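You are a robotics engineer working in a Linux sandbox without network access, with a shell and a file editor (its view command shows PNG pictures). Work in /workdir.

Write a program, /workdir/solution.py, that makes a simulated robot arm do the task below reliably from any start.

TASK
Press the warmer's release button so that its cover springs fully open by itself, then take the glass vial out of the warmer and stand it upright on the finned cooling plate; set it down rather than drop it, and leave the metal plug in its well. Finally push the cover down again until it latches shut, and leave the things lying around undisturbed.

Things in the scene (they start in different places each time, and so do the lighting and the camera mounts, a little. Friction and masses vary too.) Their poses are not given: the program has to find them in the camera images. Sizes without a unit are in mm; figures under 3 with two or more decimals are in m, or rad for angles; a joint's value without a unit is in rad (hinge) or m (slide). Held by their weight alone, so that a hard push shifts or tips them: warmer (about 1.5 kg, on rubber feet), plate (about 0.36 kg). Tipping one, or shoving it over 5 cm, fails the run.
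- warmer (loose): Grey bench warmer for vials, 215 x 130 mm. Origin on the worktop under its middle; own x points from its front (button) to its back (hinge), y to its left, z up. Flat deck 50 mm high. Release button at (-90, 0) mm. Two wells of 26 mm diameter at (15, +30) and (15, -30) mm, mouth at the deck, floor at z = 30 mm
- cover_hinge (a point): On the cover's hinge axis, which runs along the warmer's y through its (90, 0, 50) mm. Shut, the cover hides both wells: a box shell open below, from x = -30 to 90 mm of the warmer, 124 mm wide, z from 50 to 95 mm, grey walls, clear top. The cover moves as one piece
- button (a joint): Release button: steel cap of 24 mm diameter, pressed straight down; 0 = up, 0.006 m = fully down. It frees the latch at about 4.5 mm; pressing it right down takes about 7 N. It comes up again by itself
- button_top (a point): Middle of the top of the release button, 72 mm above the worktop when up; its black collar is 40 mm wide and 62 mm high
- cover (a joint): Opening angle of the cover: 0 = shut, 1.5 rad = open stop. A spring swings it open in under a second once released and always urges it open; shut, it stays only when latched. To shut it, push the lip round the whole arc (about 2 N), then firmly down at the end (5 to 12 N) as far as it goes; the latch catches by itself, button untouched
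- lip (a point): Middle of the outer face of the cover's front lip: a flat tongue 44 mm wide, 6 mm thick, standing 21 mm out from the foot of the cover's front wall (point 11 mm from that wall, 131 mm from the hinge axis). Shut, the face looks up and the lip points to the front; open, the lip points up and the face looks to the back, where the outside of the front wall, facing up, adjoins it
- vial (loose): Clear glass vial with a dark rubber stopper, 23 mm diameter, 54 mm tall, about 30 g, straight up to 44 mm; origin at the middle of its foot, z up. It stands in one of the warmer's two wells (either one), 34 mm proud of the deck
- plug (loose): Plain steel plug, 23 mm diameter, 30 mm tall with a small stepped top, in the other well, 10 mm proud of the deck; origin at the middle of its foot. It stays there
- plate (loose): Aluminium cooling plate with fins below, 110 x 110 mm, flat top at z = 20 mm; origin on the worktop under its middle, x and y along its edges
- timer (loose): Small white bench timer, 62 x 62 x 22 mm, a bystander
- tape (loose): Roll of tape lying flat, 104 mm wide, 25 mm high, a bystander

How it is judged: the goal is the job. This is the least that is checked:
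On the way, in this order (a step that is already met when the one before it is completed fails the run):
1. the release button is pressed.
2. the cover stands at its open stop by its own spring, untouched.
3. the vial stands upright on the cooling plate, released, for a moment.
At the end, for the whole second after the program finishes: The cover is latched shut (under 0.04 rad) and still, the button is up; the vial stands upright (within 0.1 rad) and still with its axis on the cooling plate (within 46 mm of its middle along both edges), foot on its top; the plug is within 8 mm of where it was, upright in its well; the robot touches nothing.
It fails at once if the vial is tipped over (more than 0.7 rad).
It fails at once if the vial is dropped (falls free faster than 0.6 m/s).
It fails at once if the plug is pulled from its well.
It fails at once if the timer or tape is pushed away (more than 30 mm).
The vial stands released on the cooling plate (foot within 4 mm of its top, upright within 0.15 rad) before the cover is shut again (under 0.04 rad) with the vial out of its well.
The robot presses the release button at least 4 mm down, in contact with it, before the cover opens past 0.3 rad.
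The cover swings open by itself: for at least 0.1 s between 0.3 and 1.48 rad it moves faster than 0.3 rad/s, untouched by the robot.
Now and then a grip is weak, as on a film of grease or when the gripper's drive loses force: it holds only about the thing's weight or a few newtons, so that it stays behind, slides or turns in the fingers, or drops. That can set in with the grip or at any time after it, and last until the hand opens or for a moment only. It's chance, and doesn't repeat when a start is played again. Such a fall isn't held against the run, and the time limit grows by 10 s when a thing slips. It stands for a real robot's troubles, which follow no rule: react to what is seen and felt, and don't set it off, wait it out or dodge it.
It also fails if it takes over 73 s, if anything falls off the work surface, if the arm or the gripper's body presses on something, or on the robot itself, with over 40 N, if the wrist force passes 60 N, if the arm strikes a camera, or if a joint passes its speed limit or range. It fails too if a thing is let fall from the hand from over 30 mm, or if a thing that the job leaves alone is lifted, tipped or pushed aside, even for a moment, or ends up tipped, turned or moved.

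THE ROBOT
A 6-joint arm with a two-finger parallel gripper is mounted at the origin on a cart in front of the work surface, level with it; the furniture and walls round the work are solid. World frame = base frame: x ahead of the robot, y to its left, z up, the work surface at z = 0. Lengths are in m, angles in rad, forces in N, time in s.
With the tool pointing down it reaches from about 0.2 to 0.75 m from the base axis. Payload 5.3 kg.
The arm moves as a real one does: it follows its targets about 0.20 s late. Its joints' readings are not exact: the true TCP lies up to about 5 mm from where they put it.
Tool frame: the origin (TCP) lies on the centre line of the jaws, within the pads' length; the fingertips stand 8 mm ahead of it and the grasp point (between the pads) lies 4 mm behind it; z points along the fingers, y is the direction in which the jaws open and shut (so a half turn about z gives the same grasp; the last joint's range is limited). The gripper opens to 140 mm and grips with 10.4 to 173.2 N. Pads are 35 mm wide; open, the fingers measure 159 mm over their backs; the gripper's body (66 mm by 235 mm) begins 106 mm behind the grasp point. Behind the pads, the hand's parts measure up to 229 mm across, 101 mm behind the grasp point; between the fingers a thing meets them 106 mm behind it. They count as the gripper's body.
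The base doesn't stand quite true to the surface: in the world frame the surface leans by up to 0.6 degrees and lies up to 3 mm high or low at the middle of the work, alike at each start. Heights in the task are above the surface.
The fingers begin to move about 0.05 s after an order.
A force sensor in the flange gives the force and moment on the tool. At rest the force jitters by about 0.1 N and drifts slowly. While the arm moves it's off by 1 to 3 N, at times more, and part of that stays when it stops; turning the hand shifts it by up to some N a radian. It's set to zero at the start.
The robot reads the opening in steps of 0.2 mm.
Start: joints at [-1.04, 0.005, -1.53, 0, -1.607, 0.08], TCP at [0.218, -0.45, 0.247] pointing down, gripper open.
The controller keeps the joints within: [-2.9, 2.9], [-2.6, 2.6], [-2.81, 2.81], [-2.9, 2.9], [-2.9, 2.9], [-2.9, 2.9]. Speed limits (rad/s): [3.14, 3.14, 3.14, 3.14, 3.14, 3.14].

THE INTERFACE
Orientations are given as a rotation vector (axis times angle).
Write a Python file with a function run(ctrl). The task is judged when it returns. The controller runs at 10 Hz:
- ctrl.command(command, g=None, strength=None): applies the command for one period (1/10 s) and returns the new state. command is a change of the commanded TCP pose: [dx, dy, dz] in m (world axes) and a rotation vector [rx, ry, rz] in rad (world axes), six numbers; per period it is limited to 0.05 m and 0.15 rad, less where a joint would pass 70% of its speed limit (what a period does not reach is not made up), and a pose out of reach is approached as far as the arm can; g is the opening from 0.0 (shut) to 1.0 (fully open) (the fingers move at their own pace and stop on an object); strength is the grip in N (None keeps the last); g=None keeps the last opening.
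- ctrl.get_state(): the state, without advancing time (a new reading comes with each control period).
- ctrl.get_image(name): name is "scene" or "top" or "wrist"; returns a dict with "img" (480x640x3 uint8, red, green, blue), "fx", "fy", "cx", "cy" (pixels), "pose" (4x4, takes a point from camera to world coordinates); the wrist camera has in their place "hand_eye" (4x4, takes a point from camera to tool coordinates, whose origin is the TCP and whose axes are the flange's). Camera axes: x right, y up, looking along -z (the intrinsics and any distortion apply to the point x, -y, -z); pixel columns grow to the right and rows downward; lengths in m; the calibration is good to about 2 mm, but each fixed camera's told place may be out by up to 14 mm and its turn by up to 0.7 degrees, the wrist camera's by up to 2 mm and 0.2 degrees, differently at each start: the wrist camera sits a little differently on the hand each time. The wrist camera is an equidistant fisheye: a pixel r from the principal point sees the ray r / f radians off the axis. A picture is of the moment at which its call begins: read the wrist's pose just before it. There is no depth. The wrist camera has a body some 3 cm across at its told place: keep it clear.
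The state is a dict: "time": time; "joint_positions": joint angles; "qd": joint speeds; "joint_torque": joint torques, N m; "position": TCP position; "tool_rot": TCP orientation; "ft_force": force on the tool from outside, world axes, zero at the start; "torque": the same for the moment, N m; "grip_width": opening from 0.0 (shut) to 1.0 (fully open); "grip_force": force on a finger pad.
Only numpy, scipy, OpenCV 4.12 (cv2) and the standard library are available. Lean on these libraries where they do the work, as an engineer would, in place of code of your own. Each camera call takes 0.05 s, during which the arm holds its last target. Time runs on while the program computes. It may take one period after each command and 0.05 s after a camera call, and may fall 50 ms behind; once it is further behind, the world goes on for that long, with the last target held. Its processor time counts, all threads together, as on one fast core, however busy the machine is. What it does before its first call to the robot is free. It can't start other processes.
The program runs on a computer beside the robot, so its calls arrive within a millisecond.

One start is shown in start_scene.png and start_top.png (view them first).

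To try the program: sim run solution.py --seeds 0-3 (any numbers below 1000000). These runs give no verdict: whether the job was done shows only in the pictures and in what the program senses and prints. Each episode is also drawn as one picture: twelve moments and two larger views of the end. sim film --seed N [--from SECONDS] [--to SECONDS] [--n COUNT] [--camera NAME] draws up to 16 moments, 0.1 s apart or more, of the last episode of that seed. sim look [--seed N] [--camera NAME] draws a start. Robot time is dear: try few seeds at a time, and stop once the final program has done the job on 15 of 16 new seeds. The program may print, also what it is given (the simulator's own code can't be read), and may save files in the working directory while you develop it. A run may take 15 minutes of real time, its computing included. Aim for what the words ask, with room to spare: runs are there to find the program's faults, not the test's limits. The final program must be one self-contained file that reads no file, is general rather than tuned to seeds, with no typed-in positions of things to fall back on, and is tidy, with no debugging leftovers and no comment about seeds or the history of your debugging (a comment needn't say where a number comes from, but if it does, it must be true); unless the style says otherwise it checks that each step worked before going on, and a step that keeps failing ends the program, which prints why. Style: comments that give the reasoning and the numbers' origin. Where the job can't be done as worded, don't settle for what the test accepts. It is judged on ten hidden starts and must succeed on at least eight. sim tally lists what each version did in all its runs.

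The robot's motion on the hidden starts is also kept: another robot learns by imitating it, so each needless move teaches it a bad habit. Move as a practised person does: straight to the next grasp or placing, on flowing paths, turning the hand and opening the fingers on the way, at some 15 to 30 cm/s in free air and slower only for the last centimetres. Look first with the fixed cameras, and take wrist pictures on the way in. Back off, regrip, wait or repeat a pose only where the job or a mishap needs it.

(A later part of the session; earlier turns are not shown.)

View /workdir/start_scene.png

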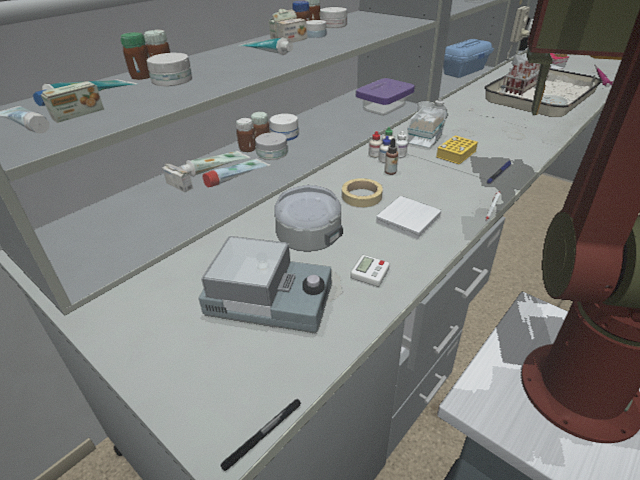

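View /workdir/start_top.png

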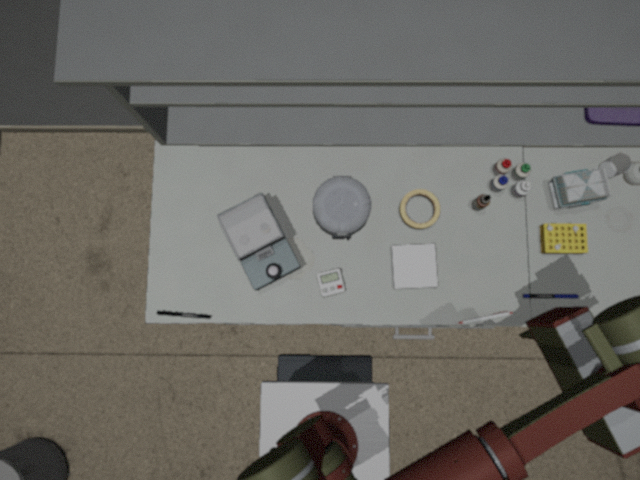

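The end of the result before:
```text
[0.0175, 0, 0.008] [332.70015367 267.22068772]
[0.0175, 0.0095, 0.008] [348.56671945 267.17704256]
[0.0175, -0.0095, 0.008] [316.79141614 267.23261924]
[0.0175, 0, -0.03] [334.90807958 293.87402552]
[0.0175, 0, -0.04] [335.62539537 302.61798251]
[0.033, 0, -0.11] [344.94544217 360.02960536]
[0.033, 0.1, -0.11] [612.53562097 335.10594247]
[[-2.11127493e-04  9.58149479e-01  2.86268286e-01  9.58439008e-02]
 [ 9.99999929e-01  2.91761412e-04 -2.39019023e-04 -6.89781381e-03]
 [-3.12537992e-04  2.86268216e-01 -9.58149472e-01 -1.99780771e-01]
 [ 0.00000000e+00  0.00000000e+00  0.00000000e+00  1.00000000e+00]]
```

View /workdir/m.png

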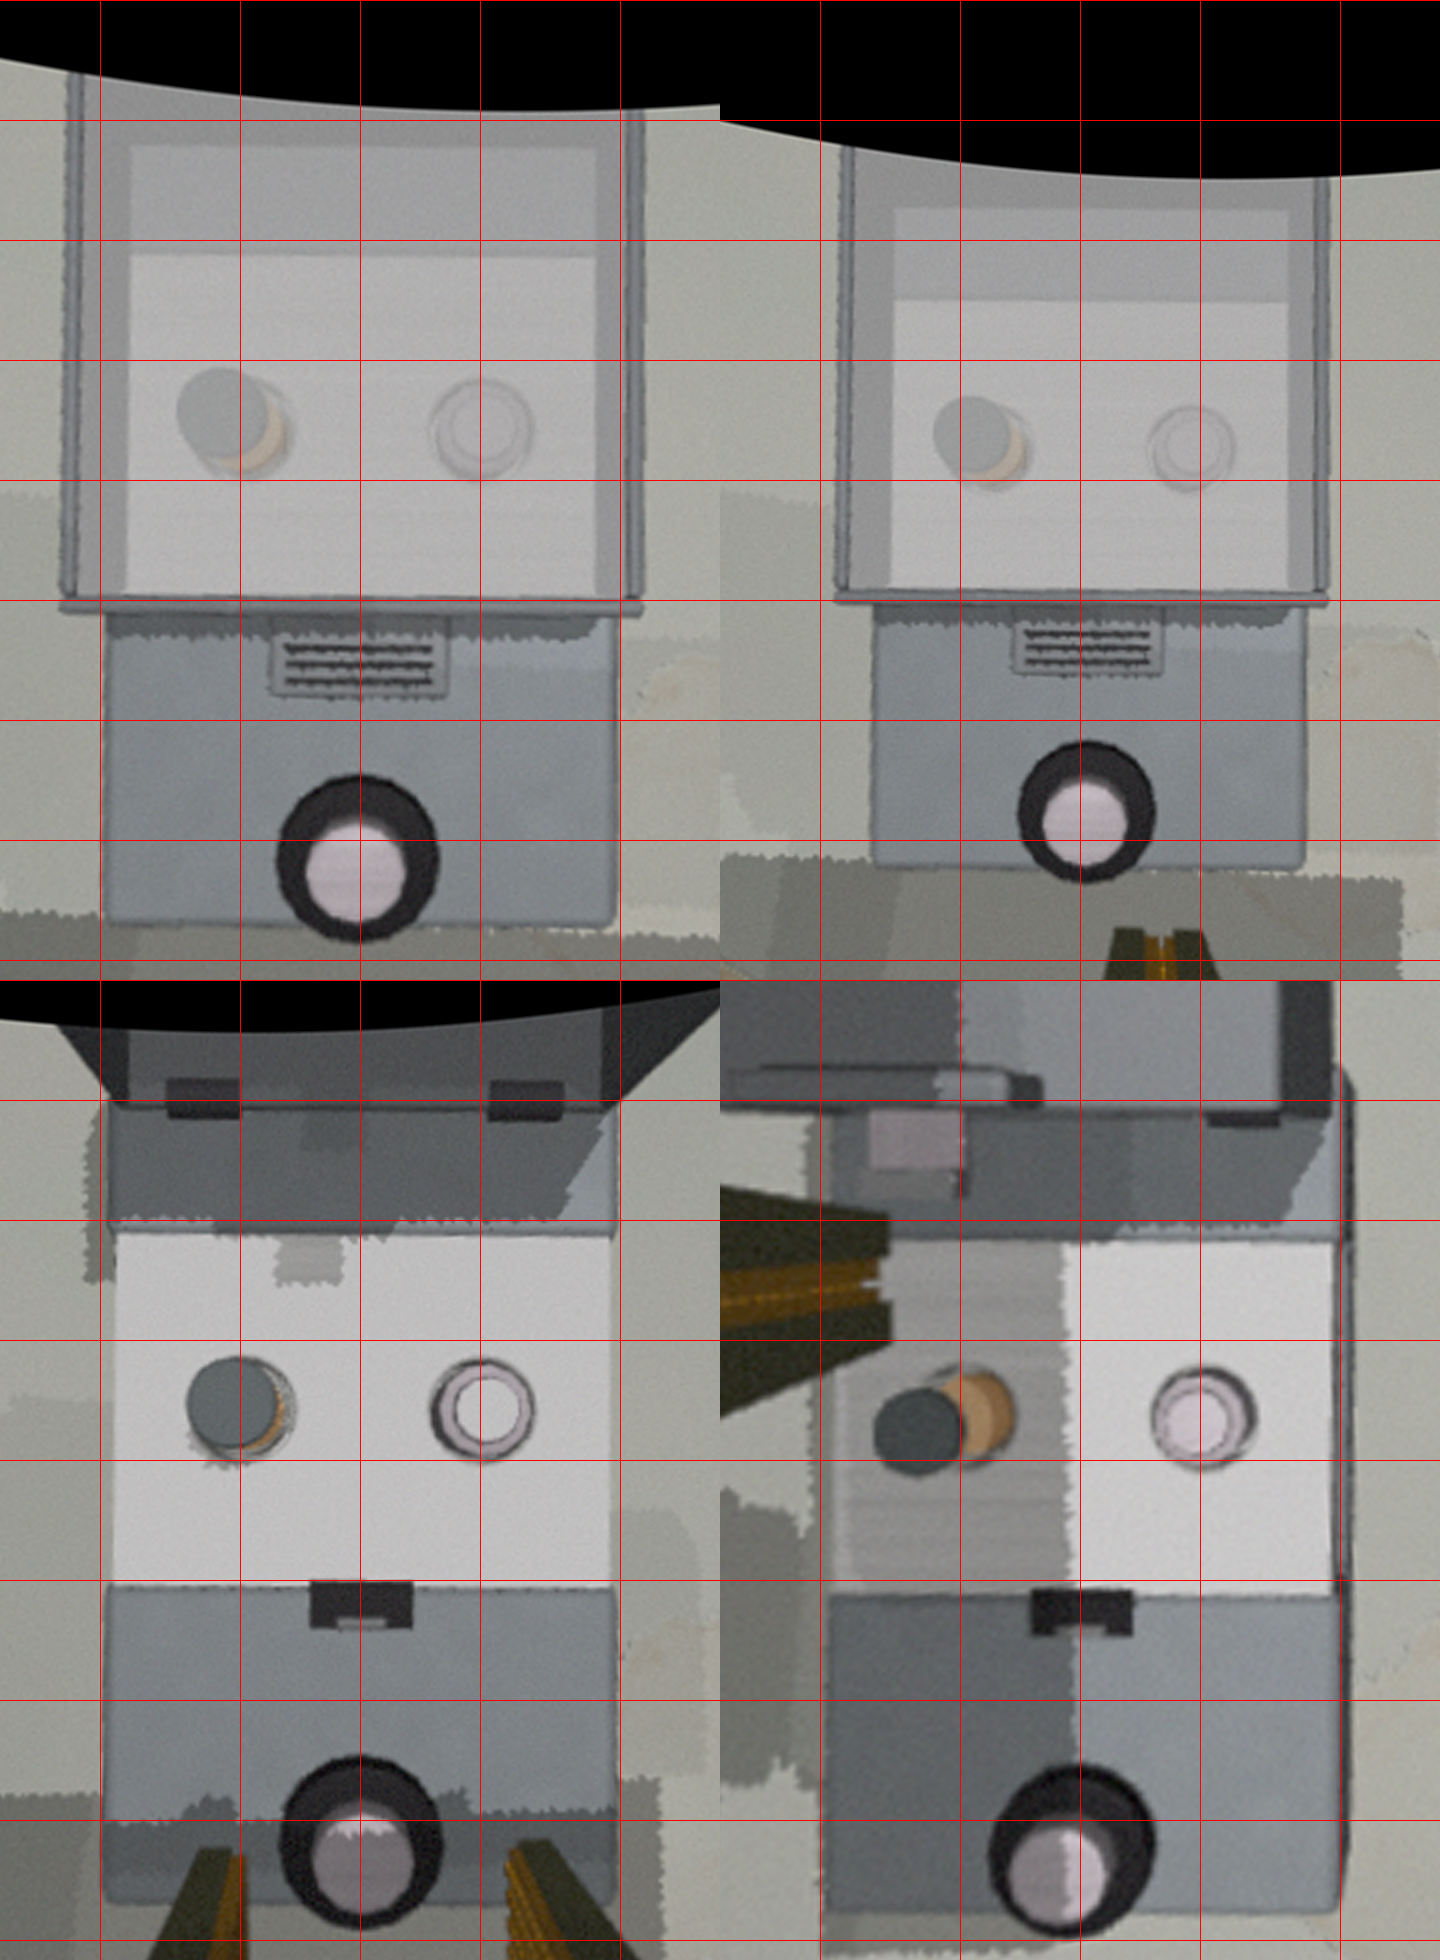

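```bash
cd /workdir; cat > solution.py <<'E'
"""Open the vial warmer, stand its vial on the cooling plate, and latch the cover again.

The fixed cameras give the rough layout. Wrist pictures, taken while moving, are matched to edge
models of the things and steer the end of each move. Every contact is ended by the force sensor.
Lengths are in m unless marked mm. Sizes are the task's unless marked as measured in pictures.
"""
import cv2
import numpy as np
from scipy.interpolate import BSpline
from scipy.optimize import least_squares
from scipy.spatial.transform import Rotation

cv2.setNumThreads(1)

MM = 1e-3
PERIOD, PICTURE_TIME = 0.1, 0.05
TIP_AHEAD, FULL_OPENING = 0.008, 0.140          # fingertips ahead of the TCP; widest opening
TIP_HALF = 9.5                                  # mm: shut fingers are 159 - 140 mm thick at the tip
BENCH_MIDDLE, BENCH_HALF = (0.5, 0.0), (0.25, 0.55)   # search area: the arm's reach, ahead of it

# The warmer's own frame, in mm.
BUTTON = np.array([-90.0, 0.0, 72.0])
HINGE = np.array([90.0, 0.0, 50.0])
WELLS = ((15.0, 30.0), (15.0, -30.0))
DECK, WELL_FLOOR = 50.0, 30.0
COVER_LENGTH, LIP_END, LIP_THICK, OPEN_ANGLE = 120.0, 141.0, 6.0, 1.5

PLATE_TOP, PLATE_HALF = 0.020, 0.055
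VIAL_HEIGHT, VIAL_WIDTH = 0.054, 0.023
STOPPER_RADIUS = 0.010                          # measured in wrist pictures

SPEED, CREEP, ACCEL = 0.28, 0.012, 0.6          # free air and feeling for contact (m/s); m/s^2
GRIP = 25.0                                     # N: some 80 times the vial's weight
JAW_OPENING = 0.046                             # 11 mm each side of the vial, well short of the plug
TRIES = 3


class Failure(Exception):
    """A step that can't be completed; the message says why."""


# ---------------------------------------------------------------- geometry and cameras

def about_z(angle):
    c, s = np.cos(angle), np.sin(angle)
    return np.array([[c, -s, 0.0], [s, c, 0.0], [0.0, 0.0, 1.0]])


def to_world(pose, points_mm):
    """World position of points given in the frame of a thing at pose (x, y, z, yaw)."""
    return MM * np.asarray(points_mm, float) @ about_z(pose[3]).T + pose[:3]


def to_local(pose, points):
    return (points - pose[:3]) @ about_z(pose[3]) / MM


def on_cover(angle, along, y, above):
    """Warmer coordinates of a cover point: along = out from the hinge, above = up when shut."""
    c, s = np.cos(angle), np.sin(angle)
    return HINGE + [above * s - along * c, y, along * s + above * c]


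class View:
    """A picture from a fixed (pinhole) camera."""

    def __init__(self, shot, pose=None):
        pose = shot["pose"] if pose is None else pose
        self.image = shot["img"].astype(np.float32)
        self.focal = np.array([shot["fx"], shot["fy"]])
        self.centre = np.array([shot["cx"], shot["cy"]])
        self.axes, self.eye = pose[:3, :3] * [1, -1, -1], pose[:3, 3]
        self.clear = np.ones(self.image.shape[:2], np.uint8)

    def project(self, points):
        p = (points - self.eye) @ self.axes
        return p[..., :2] / p[..., 2:] * self.focal + self.centre

    def sees(self, pixels):
        return cv2.remap(self.clear, pixels[None].astype(np.float32), None, cv2.INTER_NEAREST)[0] > 0

    def sample(self, pixels):
        return cv2.remap(self.image, pixels.astype(np.float32), None, cv2.INTER_LINEAR,
                         borderMode=cv2.BORDER_REPLICATE)

    def plan(self, middle, z, half, step):
        """The picture laid on a level plane, as log brightness (so that contrasts don't depend
        on the lighting), and the world point of each cell."""
        x, y = (m + step * np.arange(-round(h / step), round(h / step) + 1) for m, h in zip(middle, half))
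        grid = np.stack(np.broadcast_arrays(x[:, None], y[None], z), -1)
        return np.log(self.sample(self.project(grid)) + 10), grid


class WristView(View):
    """A picture from the wrist fisheye, with the hand masked out."""

    def __init__(self, shot, state, mount_error):
        self.tool = np.eye(4)
        self.tool[:3, :3] = Rotation.from_rotvec(state["tool_rot"]).as_matrix()
        self.tool[:3, 3] = state["position"]
        hand_eye = np.array(shot["hand_eye"], float)
        hand_eye[:3, 3] += mount_error
        super().__init__(shot, self.tool @ hand_eye)
        self.half_opening = state["grip_width"] * FULL_OPENING / 2 / MM
        # The hand's outline in tool coordinates (mm), with about 3 mm to spare.
        gap = self.half_opening - 3
        parts = [[(x, side * y, z) for x in (-20, 20)
                  for y, z in ((gap, 11), (gap + 16, 11), (gap, -100), (gap + 27, -100))] for side in (-1, 1)]
        parts += [[(x, y + dy, -105) for x in (-15, 37) for dy in (0, 30)] for y in range(-120, 120, 30)]
        for part in parts:
            cv2.fillConvexPoly(self.clear, cv2.convexHull(self.project(self.from_tool(part)).astype(np.int32)), 0)
        self.clear[:4] = self.clear[:, :4] = self.clear[:, -4:] = 0

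    def from_tool(self, points_mm):
        return MM * np.asarray(points_mm, float) @ self.tool[:3, :3].T + self.tool[:3, 3]

    def project(self, points):
        p = (points - self.eye) @ self.axes
        r = np.hypot(p[..., 0], p[..., 1]) + 1e-9
        return p[..., :2] * (np.arctan2(r, p[..., 2]) / r)[..., None] * self.focal + self.centre


# ---------------------------------------------------------------- edge models
# A model is an array (n, 2, 3) in mm: a point on an edge and a second one just along that edge.

def line(a, b, count=14):
    a, b = np.array(a, float), np.array(b, float)
    points = a + np.linspace(0.07, 0.93, count)[:, None] * (b - a)
    return np.stack([points, points + (b - a) / np.linalg.norm(b - a)], 1)


def circle(middle, radius, start=0.0, span=2 * np.pi, count=24):
    t = start + span * (np.arange(count)[:, None] + 0.5) / count + [0.0, 0.02]
    return np.stack([np.cos(t), np.sin(t), 0 * t], -1) * radius + middle


def cover_edges(angle):
    """The rim of the cover's top and the lower edges of its side and front walls."""
    top = [on_cover(angle, u, y, 45) for u, y in ((0, 62), (120, 62), (120, -62), (0, -62))]
    return np.vstack([line(top[i - 1], top[i]) for i in range(4)])


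def warmer_edges(eye, shut):
    """The warmer's edges that show from eye (in its own frame). The front edge, 109 mm from the
    origin, and the bright block round the wells, x = -29 to 59 mm, are measured in pictures."""
    away = np.arctan2(*(BUTTON - eye)[1::-1]) - np.pi / 2
    edges = [circle(BUTTON, 12), circle((-90, 0, 62), 20, away, np.pi, 16),
             circle((-90, 0, DECK), 20, away + np.pi, np.pi, 16), line((-109, -64, DECK), (-109, 64, DECK))]
    edges += [line((-109, y, DECK), (-42, y, DECK)) for y in (-64, 64)]
    if shut:
        return np.vstack(edges + [cover_edges(0.0)])
    block = [(-29, 62, DECK), (59, 62, DECK), (59, -62, DECK), (-29, -62, DECK)]
    return np.vstack(edges + [line(block[i - 1], block[i], 18) for i in range(4)])


def plate_edges():
    corners = np.array([(1, 1, 0), (1, -1, 0), (-1, -1, 0), (-1, 1, 0)]) * PLATE_HALF / MM + [0, 0, PLATE_TOP / MM]
    return np.vstack([line(corners[i - 1], corners[i]) for i in range(4)])


def edge_profiles(view, edges, offsets):
    """For edges in the world: their pixels, their normals in the picture, whether they are in
    view, and the colour gradient along the normal at the given offsets (pixels)."""
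    both = view.project(edges)
    pixels, along = both[:, 0], both[:, 1] - both[:, 0]
    normals = along[:, ::-1] * [1, -1] / (np.linalg.norm(along, axis=1, keepdims=True) + 1e-9)
    at = pixels[:, None] + offsets[:, None] * normals[:, None]
    side = normals[:, None, ::-1] * [1, -1]
    step = sum(view.sample(at + normals[:, None] * 0.7 + k * side) - view.sample(at - normals[:, None] * 0.7 + k * side)
               for k in (-1.5, 0.0, 1.5)) / 3
    return pixels, normals, view.sees(pixels), np.sqrt((step ** 2).mean(-1))


def edge_support(view, edges):
    """How well the picture bears the edges out: 0 (no contrast there) to 1."""
    _, _, seen, contrast = edge_profiles(view, edges, np.linspace(-1, 1, 3))
    contrast = contrast.max(1)[seen] ** 2
    return float(np.mean(contrast / (contrast + 8.0 ** 2))) if seen.sum() >= 8 else 0.0


def fit_edges(view, place, guess, spread, reaches=(7, 4, 2.5)):
    """Adjust the parameters of place(parameters) -> world edges until they lie on the picture's
    edges. spread is how far each may plausibly move; reaches are the search widths in pixels.
    Returns the parameters and the share of all model points that found their edge."""
    guess = best = np.array(guess, float)
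    for reach in reaches:
        offsets = np.arange(-reach, reach + 0.1, 0.25)
        pixels, normals, seen, contrast = edge_profiles(view, place(best), offsets)
        found = offsets[(contrast * np.exp(-0.5 * (offsets / reach) ** 2)).argmax(1)]
        good = seen & (contrast.max(1) > 5)     # grey levels: above the picture's noise
        if good.sum() < 10:
            return guess, 0.0
        wanted, normals = (pixels + found[:, None] * normals)[good], normals[good]

        def misfit(p):
            gaps = ((view.project(place(p)[good, 0]) - wanted) * normals).sum(1)
            return np.r_[gaps, 0.5 * (p - guess) / spread]

        result = least_squares(misfit, best, loss="cauchy", f_scale=reach / 4, x_scale=spread, max_nfev=5)
        best = result.x
    return best, float(np.sum(np.abs(result.fun[:good.sum()]) < 1.0) / len(good))


# ---------------------------------------------------------------- finding things

def peaks(score, grid, count, apart=0.03):
    score, found = score.copy(), []
    for _ in range(count):
        cell = np.unravel_index(score.argmax(), score.shape)
        found.append(grid[cell])
        score[np.linalg.norm(grid - grid[cell], axis=-1) < apart] = -np.inf
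    return found


def ring_scores(view, middle, z, half, step, inner, outer):
    """How much darker a ring (or with inner = 0 a disc) is than both its inside and its outside."""
    picture, grid = view.plan(middle, z, half, step)
    grey = picture.mean(-1)
    n = int((outer + 0.006) / step)
    r = np.hypot(*np.mgrid[-n:n + 1, -n:n + 1]) * step

    def mean(zone):
        return cv2.filter2D(grey, -1, zone.astype(np.float32) / zone.sum())

    light = mean((r > outer + MM) & (r < outer + 0.006))
    if inner:
        light = np.minimum(light, mean(r < inner - 2 * MM))
    return light - mean((r >= inner) & (r < outer - 0.5 * MM)), grid


def collars(view, middle, half, step, count):
    """Likely places of the button: a black ring round a bright cap, between their two heights."""
    return peaks(*ring_scores(view, middle, 0.066, half, step, 0.0125, 0.020), count)


def pose_from_button(button, yaw, z=0.0):
    return np.r_[button[:2] - (about_z(yaw) @ BUTTON)[:2] * MM, z, yaw]


def find_warmer(top):
    """Try the shut warmer's outline in every direction about each likely button."""
    outline = warmer_edges(np.array([0.0, 0.0, 1000.0]), shut=True)[56:]
    poses = [pose_from_button(button, yaw) for button in collars(top, BENCH_MIDDLE, BENCH_HALF, 0.002, 3)
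             for yaw in np.arange(-np.pi / 2, np.pi / 2, 0.03)]
    support = [edge_support(top, to_world(pose, outline)) for pose in poses]
    if max(support) < 0.4:
        raise Failure("the top camera doesn't show the warmer")
    return poses[int(np.argmax(support))]


def square_scores(view, middle, half, step, yaws):
    """For each yaw and place, how well all four sides of the plate's top meet edges of the right
    direction. Contrast saturates early, as the plate may be nearly the bench's colour."""
    picture, grid = view.plan(middle, PLATE_TOP, np.add(half, 0.08), step)
    picture = cv2.GaussianBlur(picture, (0, 0), 0.8)
    gx, gy = cv2.Sobel(picture, -1, 0, 1, scale=1 / 8), cv2.Sobel(picture, -1, 1, 0, scale=1 / 8)
    xx, yy, xy = (cv2.transform(a * b, np.ones((1, 3)) / 3) for a, b in ((gx, gx), (gy, gy), (gx, gy)))
    norm = xx + yy + np.float32(0.006 ** 2)
    border = round(0.08 / step)
    rows, cols = np.array(norm.shape) - 2 * border
    scores = []
    for yaw in yaws:
        across = ((xx - yy) * float(np.cos(2 * yaw)) + xy * float(2 * np.sin(2 * yaw))) / norm
        sides = []
        for k in range(4):
            points = line((1, -1, 0), (1, 1, 0), 12)[:, 0] @ about_z(yaw + k * np.pi / 2).T
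            cells = np.rint(points[:, :2] * PLATE_HALF / step).astype(int) + border
            sides.append(sum(across[i:i + rows, j:j + cols] for i, j in cells) * ((-1) ** k / len(cells)))
        scores.append((np.mean(sides, 0) + np.min(sides, 0)) / 2)
    return np.array(scores), grid[border:-border, border:-border]


def best_square(scores, grid, yaws):
    k, i, j = np.unravel_index(scores.argmax(), scores.shape)
    return np.r_[grid[i, j, :2], 0.0, yaws[k]], scores[k, i, j]


def find_plate(top, scene, warmer):
    """The square on which both fixed cameras agree, to within their 3 cm of calibration error."""
    yaws = np.arange(0, np.pi / 2, np.pi / 36)
    scores, grid = square_scores(top, BENCH_MIDDLE, BENCH_HALF, 0.003, yaws)
    second, _ = square_scores(scene, BENCH_MIDDLE, BENCH_HALF, 0.003, yaws)
    scores += [cv2.dilate(s, np.ones((21, 21))) for s in second]
    scores[:, np.linalg.norm(grid[..., :2] - warmer[:2], axis=-1) < 0.13] = -1     # the cover is square too
    pose, score = best_square(scores, grid, yaws)
    if score < 0.8:
        raise Failure("the fixed cameras don't show the plate")
    return pose


def cover_angle(view, warmer):
    angles = np.arange(0, OPEN_ANGLE + 0.01, 0.025)
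    return angles[np.argmax([edge_support(view, to_world(warmer, cover_edges(a))) for a in angles])]


# ---------------------------------------------------------------- the arm

def hand(tip, heading, opening=0.0, pitch=0.0, roll=0.0):
    """A pose of the hand: the point between the fingertips, the heading of the tool's x axis (the
    camera's side), tilts about its y and x axes from pointing down, and the opening."""
    return np.r_[tip, heading, pitch, roll, opening]


def orientation(pose):
    return Rotation.from_euler("ZYX", [pose[3], pose[4], pose[5] + np.pi])


def tcp(pose):
    return pose[:3] - orientation(pose).apply([0, 0, TIP_AHEAD])


class Arm:
    def __init__(self, ctrl):
        self.ctrl = ctrl
        self.state = ctrl.get_state()
        heading, pitch, roll = Rotation.from_rotvec(self.state["tool_rot"]).as_euler("ZYX")
        self.target = hand(self.tip, heading, self.opening, pitch, roll % (2 * np.pi) - np.pi)
        self.speed = 0.0
        self.lifts = []                         # history of the upward force
        self.mount_error = np.zeros(3)

    @property
    def tip(self):
        return self.state["position"] + Rotation.from_rotvec(self.state["tool_rot"]).apply([0, 0, TIP_AHEAD])

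    @property
    def opening(self):
        return self.state["grip_width"] * FULL_OPENING

    def look(self):
        return WristView(self.ctrl.get_image("wrist"), self.state, self.mount_error)

    def step(self, target):
        turn = (orientation(target) * orientation(self.target).inv()).as_rotvec()
        self.state = self.ctrl.command(np.r_[tcp(target) - tcp(self.target), turn],
                                       g=float(np.clip(target[6] / FULL_OPENING, 0, 1)), strength=GRIP)
        self.target = np.array(target)
        self.lifts.append(self.state["ft_force"][2])

    def move(self, route, speed=SPEED, end_speed=0.0, watch=None, every=3):
        """Flow through the waypoints that route() returns, rounding the corners (they are the
        control points of a quadratic B-spline). watch(view) gets a wrist picture every few
        periods; the waypoints then glide to wherever route() has come to put them. The move
        ends early if watch returns True."""
        points = np.vstack([self.target, route()])
        degree = min(2, len(points) - 1)
        knots = np.r_[[0] * degree, np.linspace(0, 1, len(points) - degree + 1), [1] * degree]
        u = np.linspace(0, 1, 200)
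        times = self.timing(BSpline(knots, points, degree)(u), speed, end_speed)
        clock, count = 0.0, 0
        while clock < times[-1]:
            clock += PERIOD
            count += 1
            if watch and count % every == 0 and times[-1] - clock > 2 * PERIOD:
                if watch(self.look()):
                    self.speed = 0.0
                    return
                clock += PICTURE_TIME
            points[1:] += 0.5 * (np.array(route()) - points[1:])
            self.step(BSpline(knots, points, degree)(np.interp(clock, times, u)))
        self.speed = end_speed

    def timing(self, path, speed, end_speed):
        """Times along a path under the speed and acceleration limits. A radian of turning counts
        as 0.3 m, which keeps it below the controller's 0.15 rad per period."""
        steps = np.diff(path[:, :6], axis=0) * [1, 1, 1, 0.3, 0.3, 0.3]
        lengths = np.linalg.norm(steps, axis=1) + 1e-9
        bends = np.linalg.norm(np.diff(steps / lengths[:, None], axis=0), axis=1) / lengths[1:]
        v = np.r_[self.speed, np.minimum(speed, np.sqrt(2 * ACCEL / (bends + 1e-9))), end_speed]
        for i in range(1, len(v)):
            v[i] = min(v[i], np.sqrt(v[i - 1] ** 2 + 2 * ACCEL * lengths[i - 1]))
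        for i in range(len(v) - 2, -1, -1):
            v[i] = min(v[i], np.sqrt(v[i + 1] ** 2 + 2 * ACCEL * lengths[i]))
        return np.r_[0, np.cumsum(2 * lengths / (v[1:] + v[:-1]))]

    def sink(self, depth):
        self.step(self.target - hand((0, 0, depth), 0))

    def feel_down(self, force, lowest):
        """Creep down until the upward force has risen by force; False if the fingertips reach
        the height lowest first. The sensor's offset wanders, so it is zeroed on the way."""
        self.speed = 0.0
        start = max(len(self.lifts) - 4, 0)
        while self.tip[2] > lowest:
            self.sink(CREEP * PERIOD)
            self.rest_force = np.median(self.lifts[start:-1])
            if self.lifts[-1] - self.rest_force > force:
                return True
        return False

    def ease(self):
        """The arm trails its target and would go on pressing: bring the target back to it."""
        self.target_up = max(self.tip[2] - self.target[2], 0.0)
        self.sink(-self.target_up)

    def set_jaws(self, opening):
        """Open or close the fingers and wait until they stop."""
        target = np.r_[self.target[:6], opening]
        for count in range(10):
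            before = self.opening
            self.step(target)
            if count and abs(self.opening - before) < MM:
                return


# ---------------------------------------------------------------- the job

class Job:
    def __init__(self, ctrl):
        self.arm = Arm(ctrl)
        top, scene = View(ctrl.get_image("top")), View(ctrl.get_image("scene"))
        self.warmer = find_warmer(top)
        self.plate = find_plate(top, scene, self.warmer)
        self.warmer_seen = self.plate_seen = self.mount_known = False
        self.vial = None
        print("top", self.warmer, self.plate)

    def at(self, *point_mm):
        return to_world(self.warmer, point_mm)

    # ---- looking

    def check_mount(self, view):
        """The wrist camera's place is only known to 2 mm. The shut fingers show its error: their
        backs slope from 9 mm at the tip to 12 mm at 30 mm behind it (measured in pictures)."""
        tips = np.vstack([line((17.5, s * 9, 8), (17.5, s * 12, -22)) for s in (-1, 1)]
                         + [line((17.5, s * 3, 8), (17.5, s * 9, 8), 6) for s in (-1, 1)])
        view.clear, clear = np.ones_like(view.clear), view.clear
        shift, share = fit_edges(view, lambda p: view.from_tool(tips + [p[0], p[1], 0]), (0, 0), (3.0, 3.0))
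        view.clear = clear
        print("mount", shift, share)
        if share > 0.7:
            self.arm.mount_error = self.arm.mount_error - np.r_[shift, 0] * MM
            self.mount_known = True

    def track_warmer(self, view, shut):
        """Refine the warmer's pose. The top camera may be 3 cm out, so the first wrist picture
        has to find the button afresh."""
        guess = self.warmer
        if not view.sees(view.project(to_world(guess, [(-90, 0, 72), (-30, 62, 95), (-30, -62, 95)]))).all() \
                and not self.warmer_seen:
            return
        if not self.warmer_seen:
            guess = pose_from_button(collars(view, self.at(*BUTTON), (0.045, 0.045), 0.001, 1)[0], guess[3])
        edges = warmer_edges(to_local(guess, view.eye), shut)
        pose, share = fit_edges(view, lambda p: to_world(p, edges), guess, (0.003, 0.003, 0.002, 0.03))
        print("  warmer %.1f" % self.arm.state["time"], pose, "%.2f" % share)
        if share > 0.5:
            self.warmer, self.warmer_seen = pose, True

    def track_plate(self, view):
        guess = self.plate
        if view.sees(view.project(to_world(guess, plate_edges()[:, 0]))).mean() < 0.8:
            return
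        if not self.plate_seen:
            yaws = guess[3] + np.array([-0.05, 0.0, 0.05])
            guess, _ = best_square(*square_scores(view, guess[:2], (0.04, 0.04), 0.002, yaws), yaws)
        pose, share = fit_edges(view, lambda p: to_world(p, plate_edges()), guess, (0.004, 0.004, 0.003, 0.05))
        print("  plate %.1f" % self.arm.state["time"], pose, "%.2f" % share)
        if share > 0.6:
            self.plate, self.plate_seen = pose, True

    def find_vial_in_well(self, view):
        """The stopper is a dark disc over one of the wells; the plug is bright and lower."""
        found = []
        for well in WELLS:
            top = self.at(*well, WELL_FLOOR + VIAL_HEIGHT / MM)
            scores, grid = ring_scores(view, top, top[2], (0.021, 0.021), 0.0005, 0, STOPPER_RADIUS)
            scores[np.linalg.norm(grid - top, axis=-1) > 0.005] = -1
            found.append((scores.max(), peaks(scores, grid, 1)[0]))
        print("  wells", [(round(float(s), 2), to_local(self.warmer, p)) for s, p in found])
        score, top = max(found, key=lambda f: f[0])
        return top - [0, 0, VIAL_HEIGHT] if score > 0.25 else None

    # ---- the steps

    def press_button(self):
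        arm = self.arm

        def watch(view):
            if not self.plate_seen or np.linalg.norm(view.eye[:2] - self.plate[:2]) < 0.12:
                self.track_plate(view)
            if np.linalg.norm(view.eye[:2] - self.warmer[:2]) < 0.2:
                if not self.mount_known:
                    self.check_mount(view)
                self.track_warmer(view, shut=True)

        def route():
            return [hand(self.at(-90, 0, z), self.warmer[3]) for z in (170, 105, 77)]

        arm.step(np.r_[arm.target[:6], 0.0])
        arm.move(route, end_speed=CREEP, watch=watch)
        if not self.warmer_seen:
            raise Failure("the wrist camera doesn't find the warmer")
        expected = self.at(*BUTTON)[2]
        if not arm.feel_down(2.2, expected - 0.008):
            raise Failure("no button felt")
        touch = arm.tip[2] + CREEP * PERIOD / 2
        print("touch", touch, expected, to_local(self.warmer, arm.tip))
        for _ in range(12):
            if arm.tip[2] < touch - 0.005 or arm.lifts[-1] - arm.rest_force > 9:
                break
            arm.sink(np.clip(arm.target[2] - (touch - 0.0062), 0, 1.5 * CREEP * PERIOD))
        print("pressed", touch - arm.tip[2], arm.lifts[-1] - arm.rest_force)
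        arm.move(lambda: [hand(self.at(-90, 0, 90), self.warmer[3]),
                          hand(self.at(-90, 0, 115), self.warmer[3], JAW_OPENING)], end_speed=0.05)
        view = arm.look()
        print("angle", cover_angle(view, self.warmer))
        self.track_warmer(view, shut=False)
        self.vial = self.find_vial_in_well(view)

    def move_vial(self):
        arm = self.arm
        heading = self.warmer[3]

        def watch(view):
            print("angle", cover_angle(view, self.warmer))
            self.track_warmer(view, shut=False)
            self.find_vial_in_well(view)

        arm.move(lambda: [hand(self.vial + [0, 0, z], heading, JAW_OPENING) for z in (0.1, 0.06, 0.025)],
                 watch=watch, every=2)
        arm.step(arm.target)
        arm.step(arm.target)
        print("at vial", arm.tip - self.vial, arm.state["ft_force"])
        arm.set_jaws(0.0)
        print("grip", arm.opening, arm.state["grip_force"], arm.state["ft_force"])
        arm.look()
        start = self.vial

        def route():
            spot = to_world(self.plate, (0, 0, 20 + 25))
            return [hand(start + [0, 0, 0.07], heading), hand(start + [0, 0, 0.105], heading),
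                    hand(np.r_[spot[:2], 0.135], heading - np.pi / 2),
                    hand(spot + [0, 0, 0.03], heading - np.pi / 2), hand(spot + [0, 0, 0.005], heading - np.pi / 2)]

        arm.move(route, end_speed=CREEP, watch=self.track_plate)
        expected = self.plate[2] + 0.045
        print("down", arm.feel_down(2.5, expected - 0.006), arm.tip[2], expected, arm.opening)
        arm.ease()
        arm.set_jaws(JAW_OPENING)

    def shut_cover(self):
        arm = self.arm
        lean = 0.12

        def on_lip(angle, off=0.0):
            tilt = angle + lean
            along = COVER_LENGTH + 7 + TIP_HALF * abs(np.cos(tilt))
            above = LIP_THICK + min(TIP_HALF * np.sin(tilt), (LIP_END - along) * abs(np.tan(tilt)))
            return hand(self.at(*on_cover(angle, along, 0, above + off)), self.warmer[3] - np.pi / 2, roll=-lean)

        def route():
            behind = on_lip(OPEN_ANGLE, 14)
            up = hand((0, 0, 1), 0)
            return [arm_start + 0.05 * up, arm_start * [1, 1, 1, 1, 1, 1, 0] + 0.13 * up, behind + 0.06 * up, behind + 0.01 * up, on_lip(OPEN_ANGLE, 5)]

        arm_start = arm.target.copy()

        def watch(view):
            if np.linalg.norm(view.eye[:2] - self.warmer[:2]) < 0.2:
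                print("angle", cover_angle(view, self.warmer))
                self.track_warmer(view, shut=False)

        arm.move(route, end_speed=0.06, watch=watch)
        arm.move(lambda: [on_lip(a) for a in np.linspace(OPEN_ANGLE - 0.05, 0.04, 14)], speed=0.16, end_speed=CREEP)
        print("latch", arm.feel_down(13, self.at(0, 0, 50)[2]), to_local(self.warmer, arm.tip), arm.state["ft_force"])
        arm.ease()
        away = on_lip(0.0)
        arm.move(lambda: [away + hand(about_z(self.warmer[3]) @ [-0.012, 0, 0.06], 0)])
        arm.step(arm.target)
        print("angle", cover_angle(arm.look(), self.warmer))


def run(ctrl):
    np.set_printoptions(precision=4, suppress=True)
    try:
        job = Job(ctrl)
        job.press_button()
        job.move_vial()
        job.shut_cover()
    except Failure as reason:
        print("Stopped:", reason)
E
cat > dev/t1.py <<'E'
import sys,pickle,glob,time;sys.path.insert(0,'.')
from solution import *
import solution as S
np.set_printoptions(precision=4,suppress=True)
d=pickle.load(open(glob.glob('data/start*')[0],'rb'))
print(orientation(hand((0,0,0),0,roll=-.12)).apply([0,0,-1]))
for s in range(60):
    V=[View(dict(d[n],img=cv2.imread(f'looks/{n}_{s}.png')[...,::-1].copy())) for n in('top','scene')]
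    t=time.time();w=find_warmer(V[0]);t1=time.time()-t
    yaws = np.arange(0, np.pi / 2, np.pi / 36)
    scores, grid = square_scores(V[0], BENCH_MIDDLE, BENCH_HALF, 0.003, yaws)
    second, _ = square_scores(V[1], BENCH_MIDDLE, BENCH_HALF, 0.003, yaws)
    scores += [cv2.dilate(s, np.ones((21, 21))) for s in second]
    scores[:, np.linalg.norm(grid[..., :2] - w[:2], axis=-1) < 0.13] = -1
    p,sc=best_square(scores,grid,yaws);t2=time.time()-t
    outline = warmer_edges(np.array([0.0, 0.0, 1000.0]), shut=True)[56:]
    alt=max(edge_support(V[0],to_world(pose_from_button(b,y),outline)) for b in collars(V[0], BENCH_MIDDLE, BENCH_HALF, 0.002, 3) for y in np.arange(-1.57,1.57,.03) if abs(y-w[3])>.2)
    print(s,w,'%.2f %.2f'%(edge_support(V[0],to_world(w,outline)),alt),p,'%.2f %.2f  t %.2f %.2f'%(sc,scores[:,np.linalg.norm(grid[...,:2]-p[:2],axis=-1)>.04].max(),t1,t2))
E
python3 dev/t1.py
cat > dev/t2.py <<'E'
import sys,pickle,glob,time;sys.path.insert(0,'.')
from solution import *
np.set_printoptions(precision=4,suppress=True)
log,shots=pickle.load(open('data/run_2179711.pk','rb'))
class C:
    def get_state(s): return shots[0][1]
    def get_image(s,n): return shots[0 if n=='top' else 1][2]
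j=Job(C())
for i,(n,st,im) in enumerate(shots):
    if n!='wrist':continue
    t=time.time();j.arm.state=st;v=WristView(im,st,j.arm.mount_error)
    if i<12:j.track_plate(v)
    if 7<i<13: j.check_mount(v)
    if i>7: j.track_warmer(v,i<18);print(i,'angle',cover_angle(v,j.warmer))
    if 17<i<31:j.find_vial_in_well(v)
    print('      %.3f'%(time.time()-t))
E
python3 dev/t2.py
```

```text
[0.     0.1197 0.9928]
0 [0.4676 0.1913 0.     0.3792] 0.86 0.57 [ 0.464  -0.162   0.      0.5236] 1.14 1.13  t 0.53 1.07
1 [0.4828 0.3184 0.     0.8292] 0.87 0.53 [ 0.44   -0.273   0.      1.1345] 1.88 1.08  t 0.35 0.59
2 [0.4655 0.2063 0.     0.4392] 0.88 0.54 [ 0.452  -0.249   0.      0.6109] 1.07 0.77  t 0.27 0.43
3 [0.4613 0.1902 0.     0.6192] 0.88 0.56 [ 0.422 -0.219  0.     1.309] 1.75 0.89  t 0.26 0.43
4 [0.4575 0.2503 0.     0.4392] 0.91 0.57 [ 0.455  -0.132   0.      0.6109] 1.02 0.97  t 0.45 0.75
5 [0.477  0.2811 0.     0.4992] 0.89 0.55 [ 0.425  -0.177   0.      1.4835] 1.46 0.88  t 0.48 0.77
6 [0.4877 0.2214 0.     0.5292] 0.86 0.49 [ 0.437  -0.189   0.      1.0472] 1.57 0.93  t 0.30 0.43
7 [0.483  0.3231 0.     0.4992] 0.87 0.54 [ 0.416  -0.231   0.      0.6109] 1.11 1.09  t 0.32 0.59
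8 [0.4545 0.3166 0.     0.7392] 0.90 0.56 [ 0.389 -0.186  0.     1.309] 1.12 0.95  t 0.30 0.52
9 [0.4883 0.1906 0.     0.7092] 0.87 0.54 [ 0.422 -0.186  0.     1.309] 1.06 0.97  t 0.32 0.64
10 [0.4863 0.2147 0.     0.4692] 0.86 0.51 [ 0.428  -0.174   0.      1.1345] 1.75 1.09  t 0.45 0.74
11 [0.4406 0.2348 0.     0.3492] 0.86 0.50 [ 0.365  -0.312   0.      0.1745] 1.13 1.04  t 0.45 0.71
12 [0.4715 0.3103 0.     0.4392] 0.89 0.55 [ 0.386  -0.249   0.      1.4835] 1.15 1.05  t 0.46 0.82
13 [0.4983 0.2827 0.     0.4692] 0.82 0.51 [ 0.422  -0.204   0.      0.0873] 0.96 0.91  t 0.42 0.71
14 [0.4627 0.2186 0.     0.7692] 0.87 0.53 [ 0.554  -0.03    0.      0.9599] 0.83 0.77  t 0.56 0.87
15 [0.4766 0.2818 0.     0.4092] 0.89 0.56 [ 0.461  -0.237   0.      1.3963] 0.84 0.82  t 0.45 0.73
16 [0.4783 0.2217 0.     0.5592] 0.89 0.57 [ 0.416  -0.177   0.      0.1745] 0.97 0.87  t 0.43 0.71
17 [0.4917 0.1854 0.     0.5292] 0.83 0.49 [ 0.446  -0.204   0.      0.0873] 1.89 1.00  t 0.44 0.71
18 [0.4686 0.2578 0.     0.4092] 0.83 0.54 [ 0.428  -0.177   0.      0.2618] 1.32 0.82  t 0.49 0.84
19 [0.4615 0.3043 0.     0.4392] 0.86 0.54 [ 0.416  -0.201   0.      1.4835] 1.76 1.12  t 0.42 0.66
20 [0.4613 0.2462 0.     0.6192] 0.81 0.49 [ 0.389  -0.303   0.      0.4363] 1.71 0.97  t 0.30 0.51
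21 [0.4696 0.2633 0.     0.3792] 0.88 0.58 [ 0.365  -0.168   0.      1.2217] 1.00 0.99  t 0.33 0.53
22 [0.45   0.1905 0.     0.6792] 0.89 0.58 [ 0.374  -0.285   0.      1.4835] 0.97 0.90  t 0.38 0.52
23 [0.4946 0.2708 0.     0.3492] 0.81 0.51 [ 0.401 -0.252  0.     0.   ] 1.10 0.89  t 0.24 0.35
24 [0.4733 0.2142 0.     0.6192] 0.88 0.58 [ 0.602  -0.048   0.      0.7854] 0.87 0.84  t 0.25 0.37
25 [0.4677 0.1774 0.     0.5292] 0.71 0.46 [ 0.416  -0.282   0.      0.0873] 1.62 0.92  t 0.30 0.57
26 [0.4643 0.2046 0.     0.7092] 0.86 0.54 [ 0.398  -0.291   0.      0.0873] 1.11 0.88  t 0.38 0.51
27 [0.4963 0.2207 0.     0.4692] 0.86 0.60 [ 0.431  -0.258   0.      0.2618] 1.11 1.08  t 0.29 0.42
28 [0.4786 0.3178 0.     0.4092] 0.88 0.57 [ 0.389  -0.159   0.      1.2217] 1.39 1.00  t 0.29 0.42
29 [0.4403 0.2347 0.     0.4692] 0.89 0.55 [ 0.404  -0.231   0.      0.4363] 1.13 1.03  t 0.39 0.68
30 [0.4773 0.2202 0.     0.6192] 0.84 0.47 [ 0.407  -0.255   0.      0.0873] 1.12 1.09  t 0.45 0.64
31 [0.4883 0.1797 0.     0.5592] 0.89 0.67 [ 0.395 -0.243  0.     1.309] 1.66 0.97  t 0.41 0.61
32 [0.455  0.2571 0.     0.4992] 0.90 0.56 [ 0.419  -0.243   0.      1.4835] 1.30 0.86  t 0.33 0.46
33 [0.4463 0.2347 0.     0.4692] 0.89 0.58 [ 0.371  -0.339   0.      0.3491] 1.12 0.89  t 0.25 0.36
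34 [0.4583 0.2966 0.     0.7092] 0.88 0.53 [ 0.41   -0.192   0.      0.5236] 1.86 1.01  t 0.24 0.41
35 [0.4628 0.2365 0.     0.7992] 0.85 0.56 [ 0.389  -0.324   0.      0.9599] 1.11 0.84  t 0.44 0.65
36 [0.4463 0.2097 0.     0.5592] 0.85 0.50 [ 0.413  -0.309   0.      1.2217] 0.97 0.93  t 0.27 0.41
37 [0.47   0.2565 0.     0.6792] 0.88 0.54 [ 0.371 -0.21   0.     1.309] 0.94 0.89  t 0.26 0.42
38 [0.454  0.1965 0.     0.6792] 0.87 0.55 [ 0.509  -0.255   0.      1.3963] 0.79 0.79  t 0.26 0.43
39 [0.4797 0.2314 0.     0.5292] 0.89 0.60 [ 0.407  -0.306   0.      0.0873] 1.16 1.03  t 0.45 0.77
40 [0.4776 0.2513 0.     0.3792] 0.86 0.55 [ 0.479 -0.351  0.     1.309] 0.85 0.84  t 0.45 0.71
41 [0.4703 0.2786 0.     0.7092] 0.83 0.49 [ 0.377  -0.234   0.      0.5236] 1.12 1.02  t 0.36 0.49
42 [0.47   0.2385 0.     0.6792] 0.80 0.48 [ 0.527  -0.204   0.      0.0873] 1.27 1.02  t 0.27 0.46
43 [0.4787 0.1686 0.     0.7692] 0.88 0.53 [ 0.407 -0.261  0.     1.309] 1.59 1.01  t 0.27 0.50
44 [0.4548 0.1925 0.     0.7992] 0.78 0.45 [ 0.428  -0.225   0.      0.3491] 0.91 0.71  t 0.32 0.53
45 [0.4585 0.2486 0.     0.7392] 0.86 0.53 [ 0.395  -0.168   0.      0.3491] 1.08 1.03  t 0.33 0.56
46 [0.494  0.1645 0.     0.6792] 0.87 0.52 [ 0.398  -0.228   0.      1.0472] 1.63 0.93  t 0.30 0.51
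47 [0.4795 0.2663 0.     0.4392] 0.84 0.53 [ 0.434  -0.249   0.      1.3963] 1.92 1.07  t 0.34 0.57
48 [0.45   0.2465 0.     0.6792] 0.87 0.54 [ 0.389  -0.3     0.      0.1745] 1.16 1.03  t 0.31 0.48
49 [0.4688 0.238  0.     0.5892] 0.86 0.55 [ 0.407  -0.192   0.      0.9599] 1.12 1.00  t 0.27 0.42
50 [0.4788 0.2805 0.     0.7992] 0.86 0.52 [ 0.374  -0.309   0.      0.0873] 1.15 1.08  t 0.26 0.38
51 [0.5003 0.2307 0.     0.4692] 0.88 0.61 [ 0.416  -0.237   0.      1.2217] 1.57 0.88  t 0.25 0.38
52 [0.4716 0.2533 0.     0.3792] 0.76 0.45 [ 0.383 -0.165  0.     0.   ] 1.41 1.04  t 0.34 0.53
53 [0.4608 0.2545 0.     0.7992] 0.85 0.51 [ 0.404  -0.318   0.      0.5236] 1.08 0.86  t 0.38 0.58
54 [0.4577 0.2444 0.     0.6492] 0.84 0.51 [ 0.386  -0.198   0.      0.3491] 1.01 0.97  t 0.39 0.58
55 [0.481  0.3111 0.     0.4992] 0.85 0.50 [ 0.461  -0.294   0.      0.1745] 1.23 1.19  t 0.30 0.47
56 [0.4683 0.1766 0.     0.7092] 0.79 0.47 [ 0.383  -0.183   0.      1.3963] 1.14 1.10  t 0.33 0.49
57 [0.4597 0.2174 0.     0.5292] 0.85 0.53 [ 0.407  -0.258   0.      1.0472] 1.11 1.01  t 0.26 0.37
58 [0.4723 0.3167 0.     0.4692] 0.85 0.50 [ 0.572  -0.012   0.      0.7854] 0.92 0.86  t 0.38 0.59
59 [0.4543 0.2997 0.     0.5592] 0.89 0.55 [ 0.422 -0.192  0.     1.309] 1.02 0.84  t 0.39 0.59
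top [0.4923 0.2057 0.     0.5592] [ 0.461  -0.213   0.      1.0472]
  plate 0.5 [ 0.4594 -0.2021 -0.0038  1.0256] 0.86
      0.038
  plate 0.8 [ 0.4596 -0.202  -0.0045  1.0233] 1.00
      0.024
  plate 1.2 [ 0.459  -0.203  -0.0045  1.0243] 1.00
      0.025
  plate 1.5 [ 0.4582 -0.2045 -0.0039  1.0254] 1.00
      0.022
  plate 1.9 [ 0.4574 -0.2061 -0.0035  1.0244] 1.00
      0.021
  plate 2.2 [ 0.4572 -0.2073 -0.0045  1.0271] 1.00
      0.025
  plate 2.6 [ 0.4567 -0.209  -0.004   1.0287] 1.00
mount [0.0598 1.1284] 0.8
8 angle 0.07500000000000001
      0.065
  plate 2.9 [ 0.4565 -0.2083 -0.002   1.0311] 1.00
mount [-0.2377 -0.329 ] 0.825
  warmer 2.9 [ 0.4923  0.2113 -0.0002  0.5671] 0.66
9 angle 0.025
      0.097
  plate 3.3 [ 0.4567 -0.2091 -0.001   1.0314] 1.00
mount [0.0101 0.0213] 0.9
  warmer 3.3 [0.4935 0.211  0.0004 0.5647] 0.64
10 angle 0.0
      0.075
mount [-0.0098  0.0055] 0.9
  warmer 3.6 [0.4936 0.2108 0.0014 0.5654] 0.60
11 angle 0.0
      0.052
mount [-0.0076 -0.0008] 0.875
  warmer 4.0 [0.4936 0.2115 0.0004 0.5652] 0.69
12 angle 0.0
      0.053
  warmer 4.7 [0.492  0.2108 0.0007 0.5693] 0.76
13 angle 0.0
      0.055
  warmer 5.1 [0.492  0.2108 0.0006 0.5681] 0.75
14 angle 0.0
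      0.060
  warmer 5.4 [ 0.4922  0.2107 -0.      0.5684] 0.60
15 angle 0.025
      0.046
  warmer 5.8 [ 0.4916  0.2104 -0.0008  0.5688] 0.49
16 angle 0.025
      0.045
  warmer 6.3 [ 0.4919  0.2106 -0.0008  0.5689] 0.42
17 angle 0.025
      0.043
  warmer 8.8 [ 0.4923  0.211  -0.0003  0.5656] 0.68
18 angle 0.75
  wells [(0.53, array([14.6182, 28.4656, 84.    ])), (0.08, array([ 13.9208, -25.1693,  84.    ]))]
      0.074
  warmer 9.0 [ 0.4923  0.2109 -0.0005  0.5658] 0.73
19 angle 0.75
  wells [(0.53, array([14.6179, 28.4657, 84.    ])), (0.08, array([ 13.922 , -25.1691,  84.    ]))]
      0.077
  warmer 9.3 [ 0.4923  0.2109 -0.0006  0.5665] 0.76
20 angle 0.9
  wells [(0.52, array([14.6169, 28.466 , 84.    ])), (0.08, array([ 13.9251, -25.1684,  84.    ]))]
      0.078
  warmer 9.5 [ 0.4922  0.2109 -0.0003  0.5663] 0.80
21 angle 0.2
  wells [(0.52, array([14.4635, 29.1561, 84.    ])), (0.07, array([ 13.9241, -25.1686,  84.    ]))]
      0.078
  warmer 9.8 [ 0.4923  0.2109 -0.0003  0.5672] 0.79
22 angle 0.17500000000000002
  wells [(0.52, array([14.4627, 29.1566, 84.    ])), (0.07, array([ 12.2791, -25.8955,  84.    ]))]
      0.083
  warmer 10.0 [ 0.4923  0.2109 -0.0002  0.5662] 0.80
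23 angle 0.17500000000000002
  wells [(0.52, array([14.4636, 29.1561, 84.    ])), (0.07, array([ 12.2751, -25.8982,  84.    ]))]
      0.129
  warmer 10.3 [ 0.4923  0.2109 -0.0004  0.5669] 0.82
24 angle 0.17500000000000002
  wells [(0.52, array([14.463 , 29.1564, 84.    ])), (0.07, array([ 12.2779, -25.8963,  84.    ]))]
      0.132
  warmer 10.7 [ 0.4922  0.2108 -0.0001  0.5673] 0.79
27 angle 0.8
  wells [(0.52, array([14.8844, 28.888 , 84.    ])), (0.07, array([ 13.9288, -25.1676,  84.    ]))]
      0.112
  warmer 11.1 [0.4923 0.2108 0.0002 0.569 ] 0.64
28 angle 0.925
  wells [(0.56, array([16.8024, 30.0343, 84.    ])), (0.04, array([ 12.0171, -26.3119,  84.    ]))]
      0.081
  warmer 11.4 [0.4925 0.2108 0.     0.5693] 0.34
29 angle 0.0
  wells [(0.38, array([17.4931, 30.1862, 84.    ])), (0.02, array([ 10.1314, -29.2605,  84.    ]))]
      0.071
  warmer 12.0 [ 0.493   0.2107 -0.0002  0.5814] 0.29
30 angle 1.175
  wells [(0.62, array([17.2237, 29.765 , 84.    ])), (0.0, array([ 19.8686, -30.7395,  84.    ]))]
      0.072
  warmer 13.1 [ 0.4907  0.21   -0.0001  0.5727] 0.25
31 angle 1.175
      0.054
  warmer 13.6 [0.4927 0.2114 0.0003 0.5653] 0.34
32 angle 1.175
      0.064
  warmer 14.0 [0.4926 0.2102 0.0006 0.575 ] 0.44
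33 angle 0.1
      0.042
  warmer 14.5 [0.4926 0.21   0.0002 0.5642] 0.61
34 angle 1.5
      0.050
  warmer 14.9 [0.4923 0.2092 0.     0.5696] 0.70
35 angle 1.5
      0.048
  warmer 15.6 [0.492  0.209  0.0002 0.5684] 0.78
36 angle 1.5
      0.046
  warmer 16.0 [0.4923 0.2092 0.001  0.5696] 0.79
37 angle 1.5
      0.047
  warmer 16.7 [0.4923 0.2092 0.001  0.5689] 0.79
38 angle 1.5
      0.047
```

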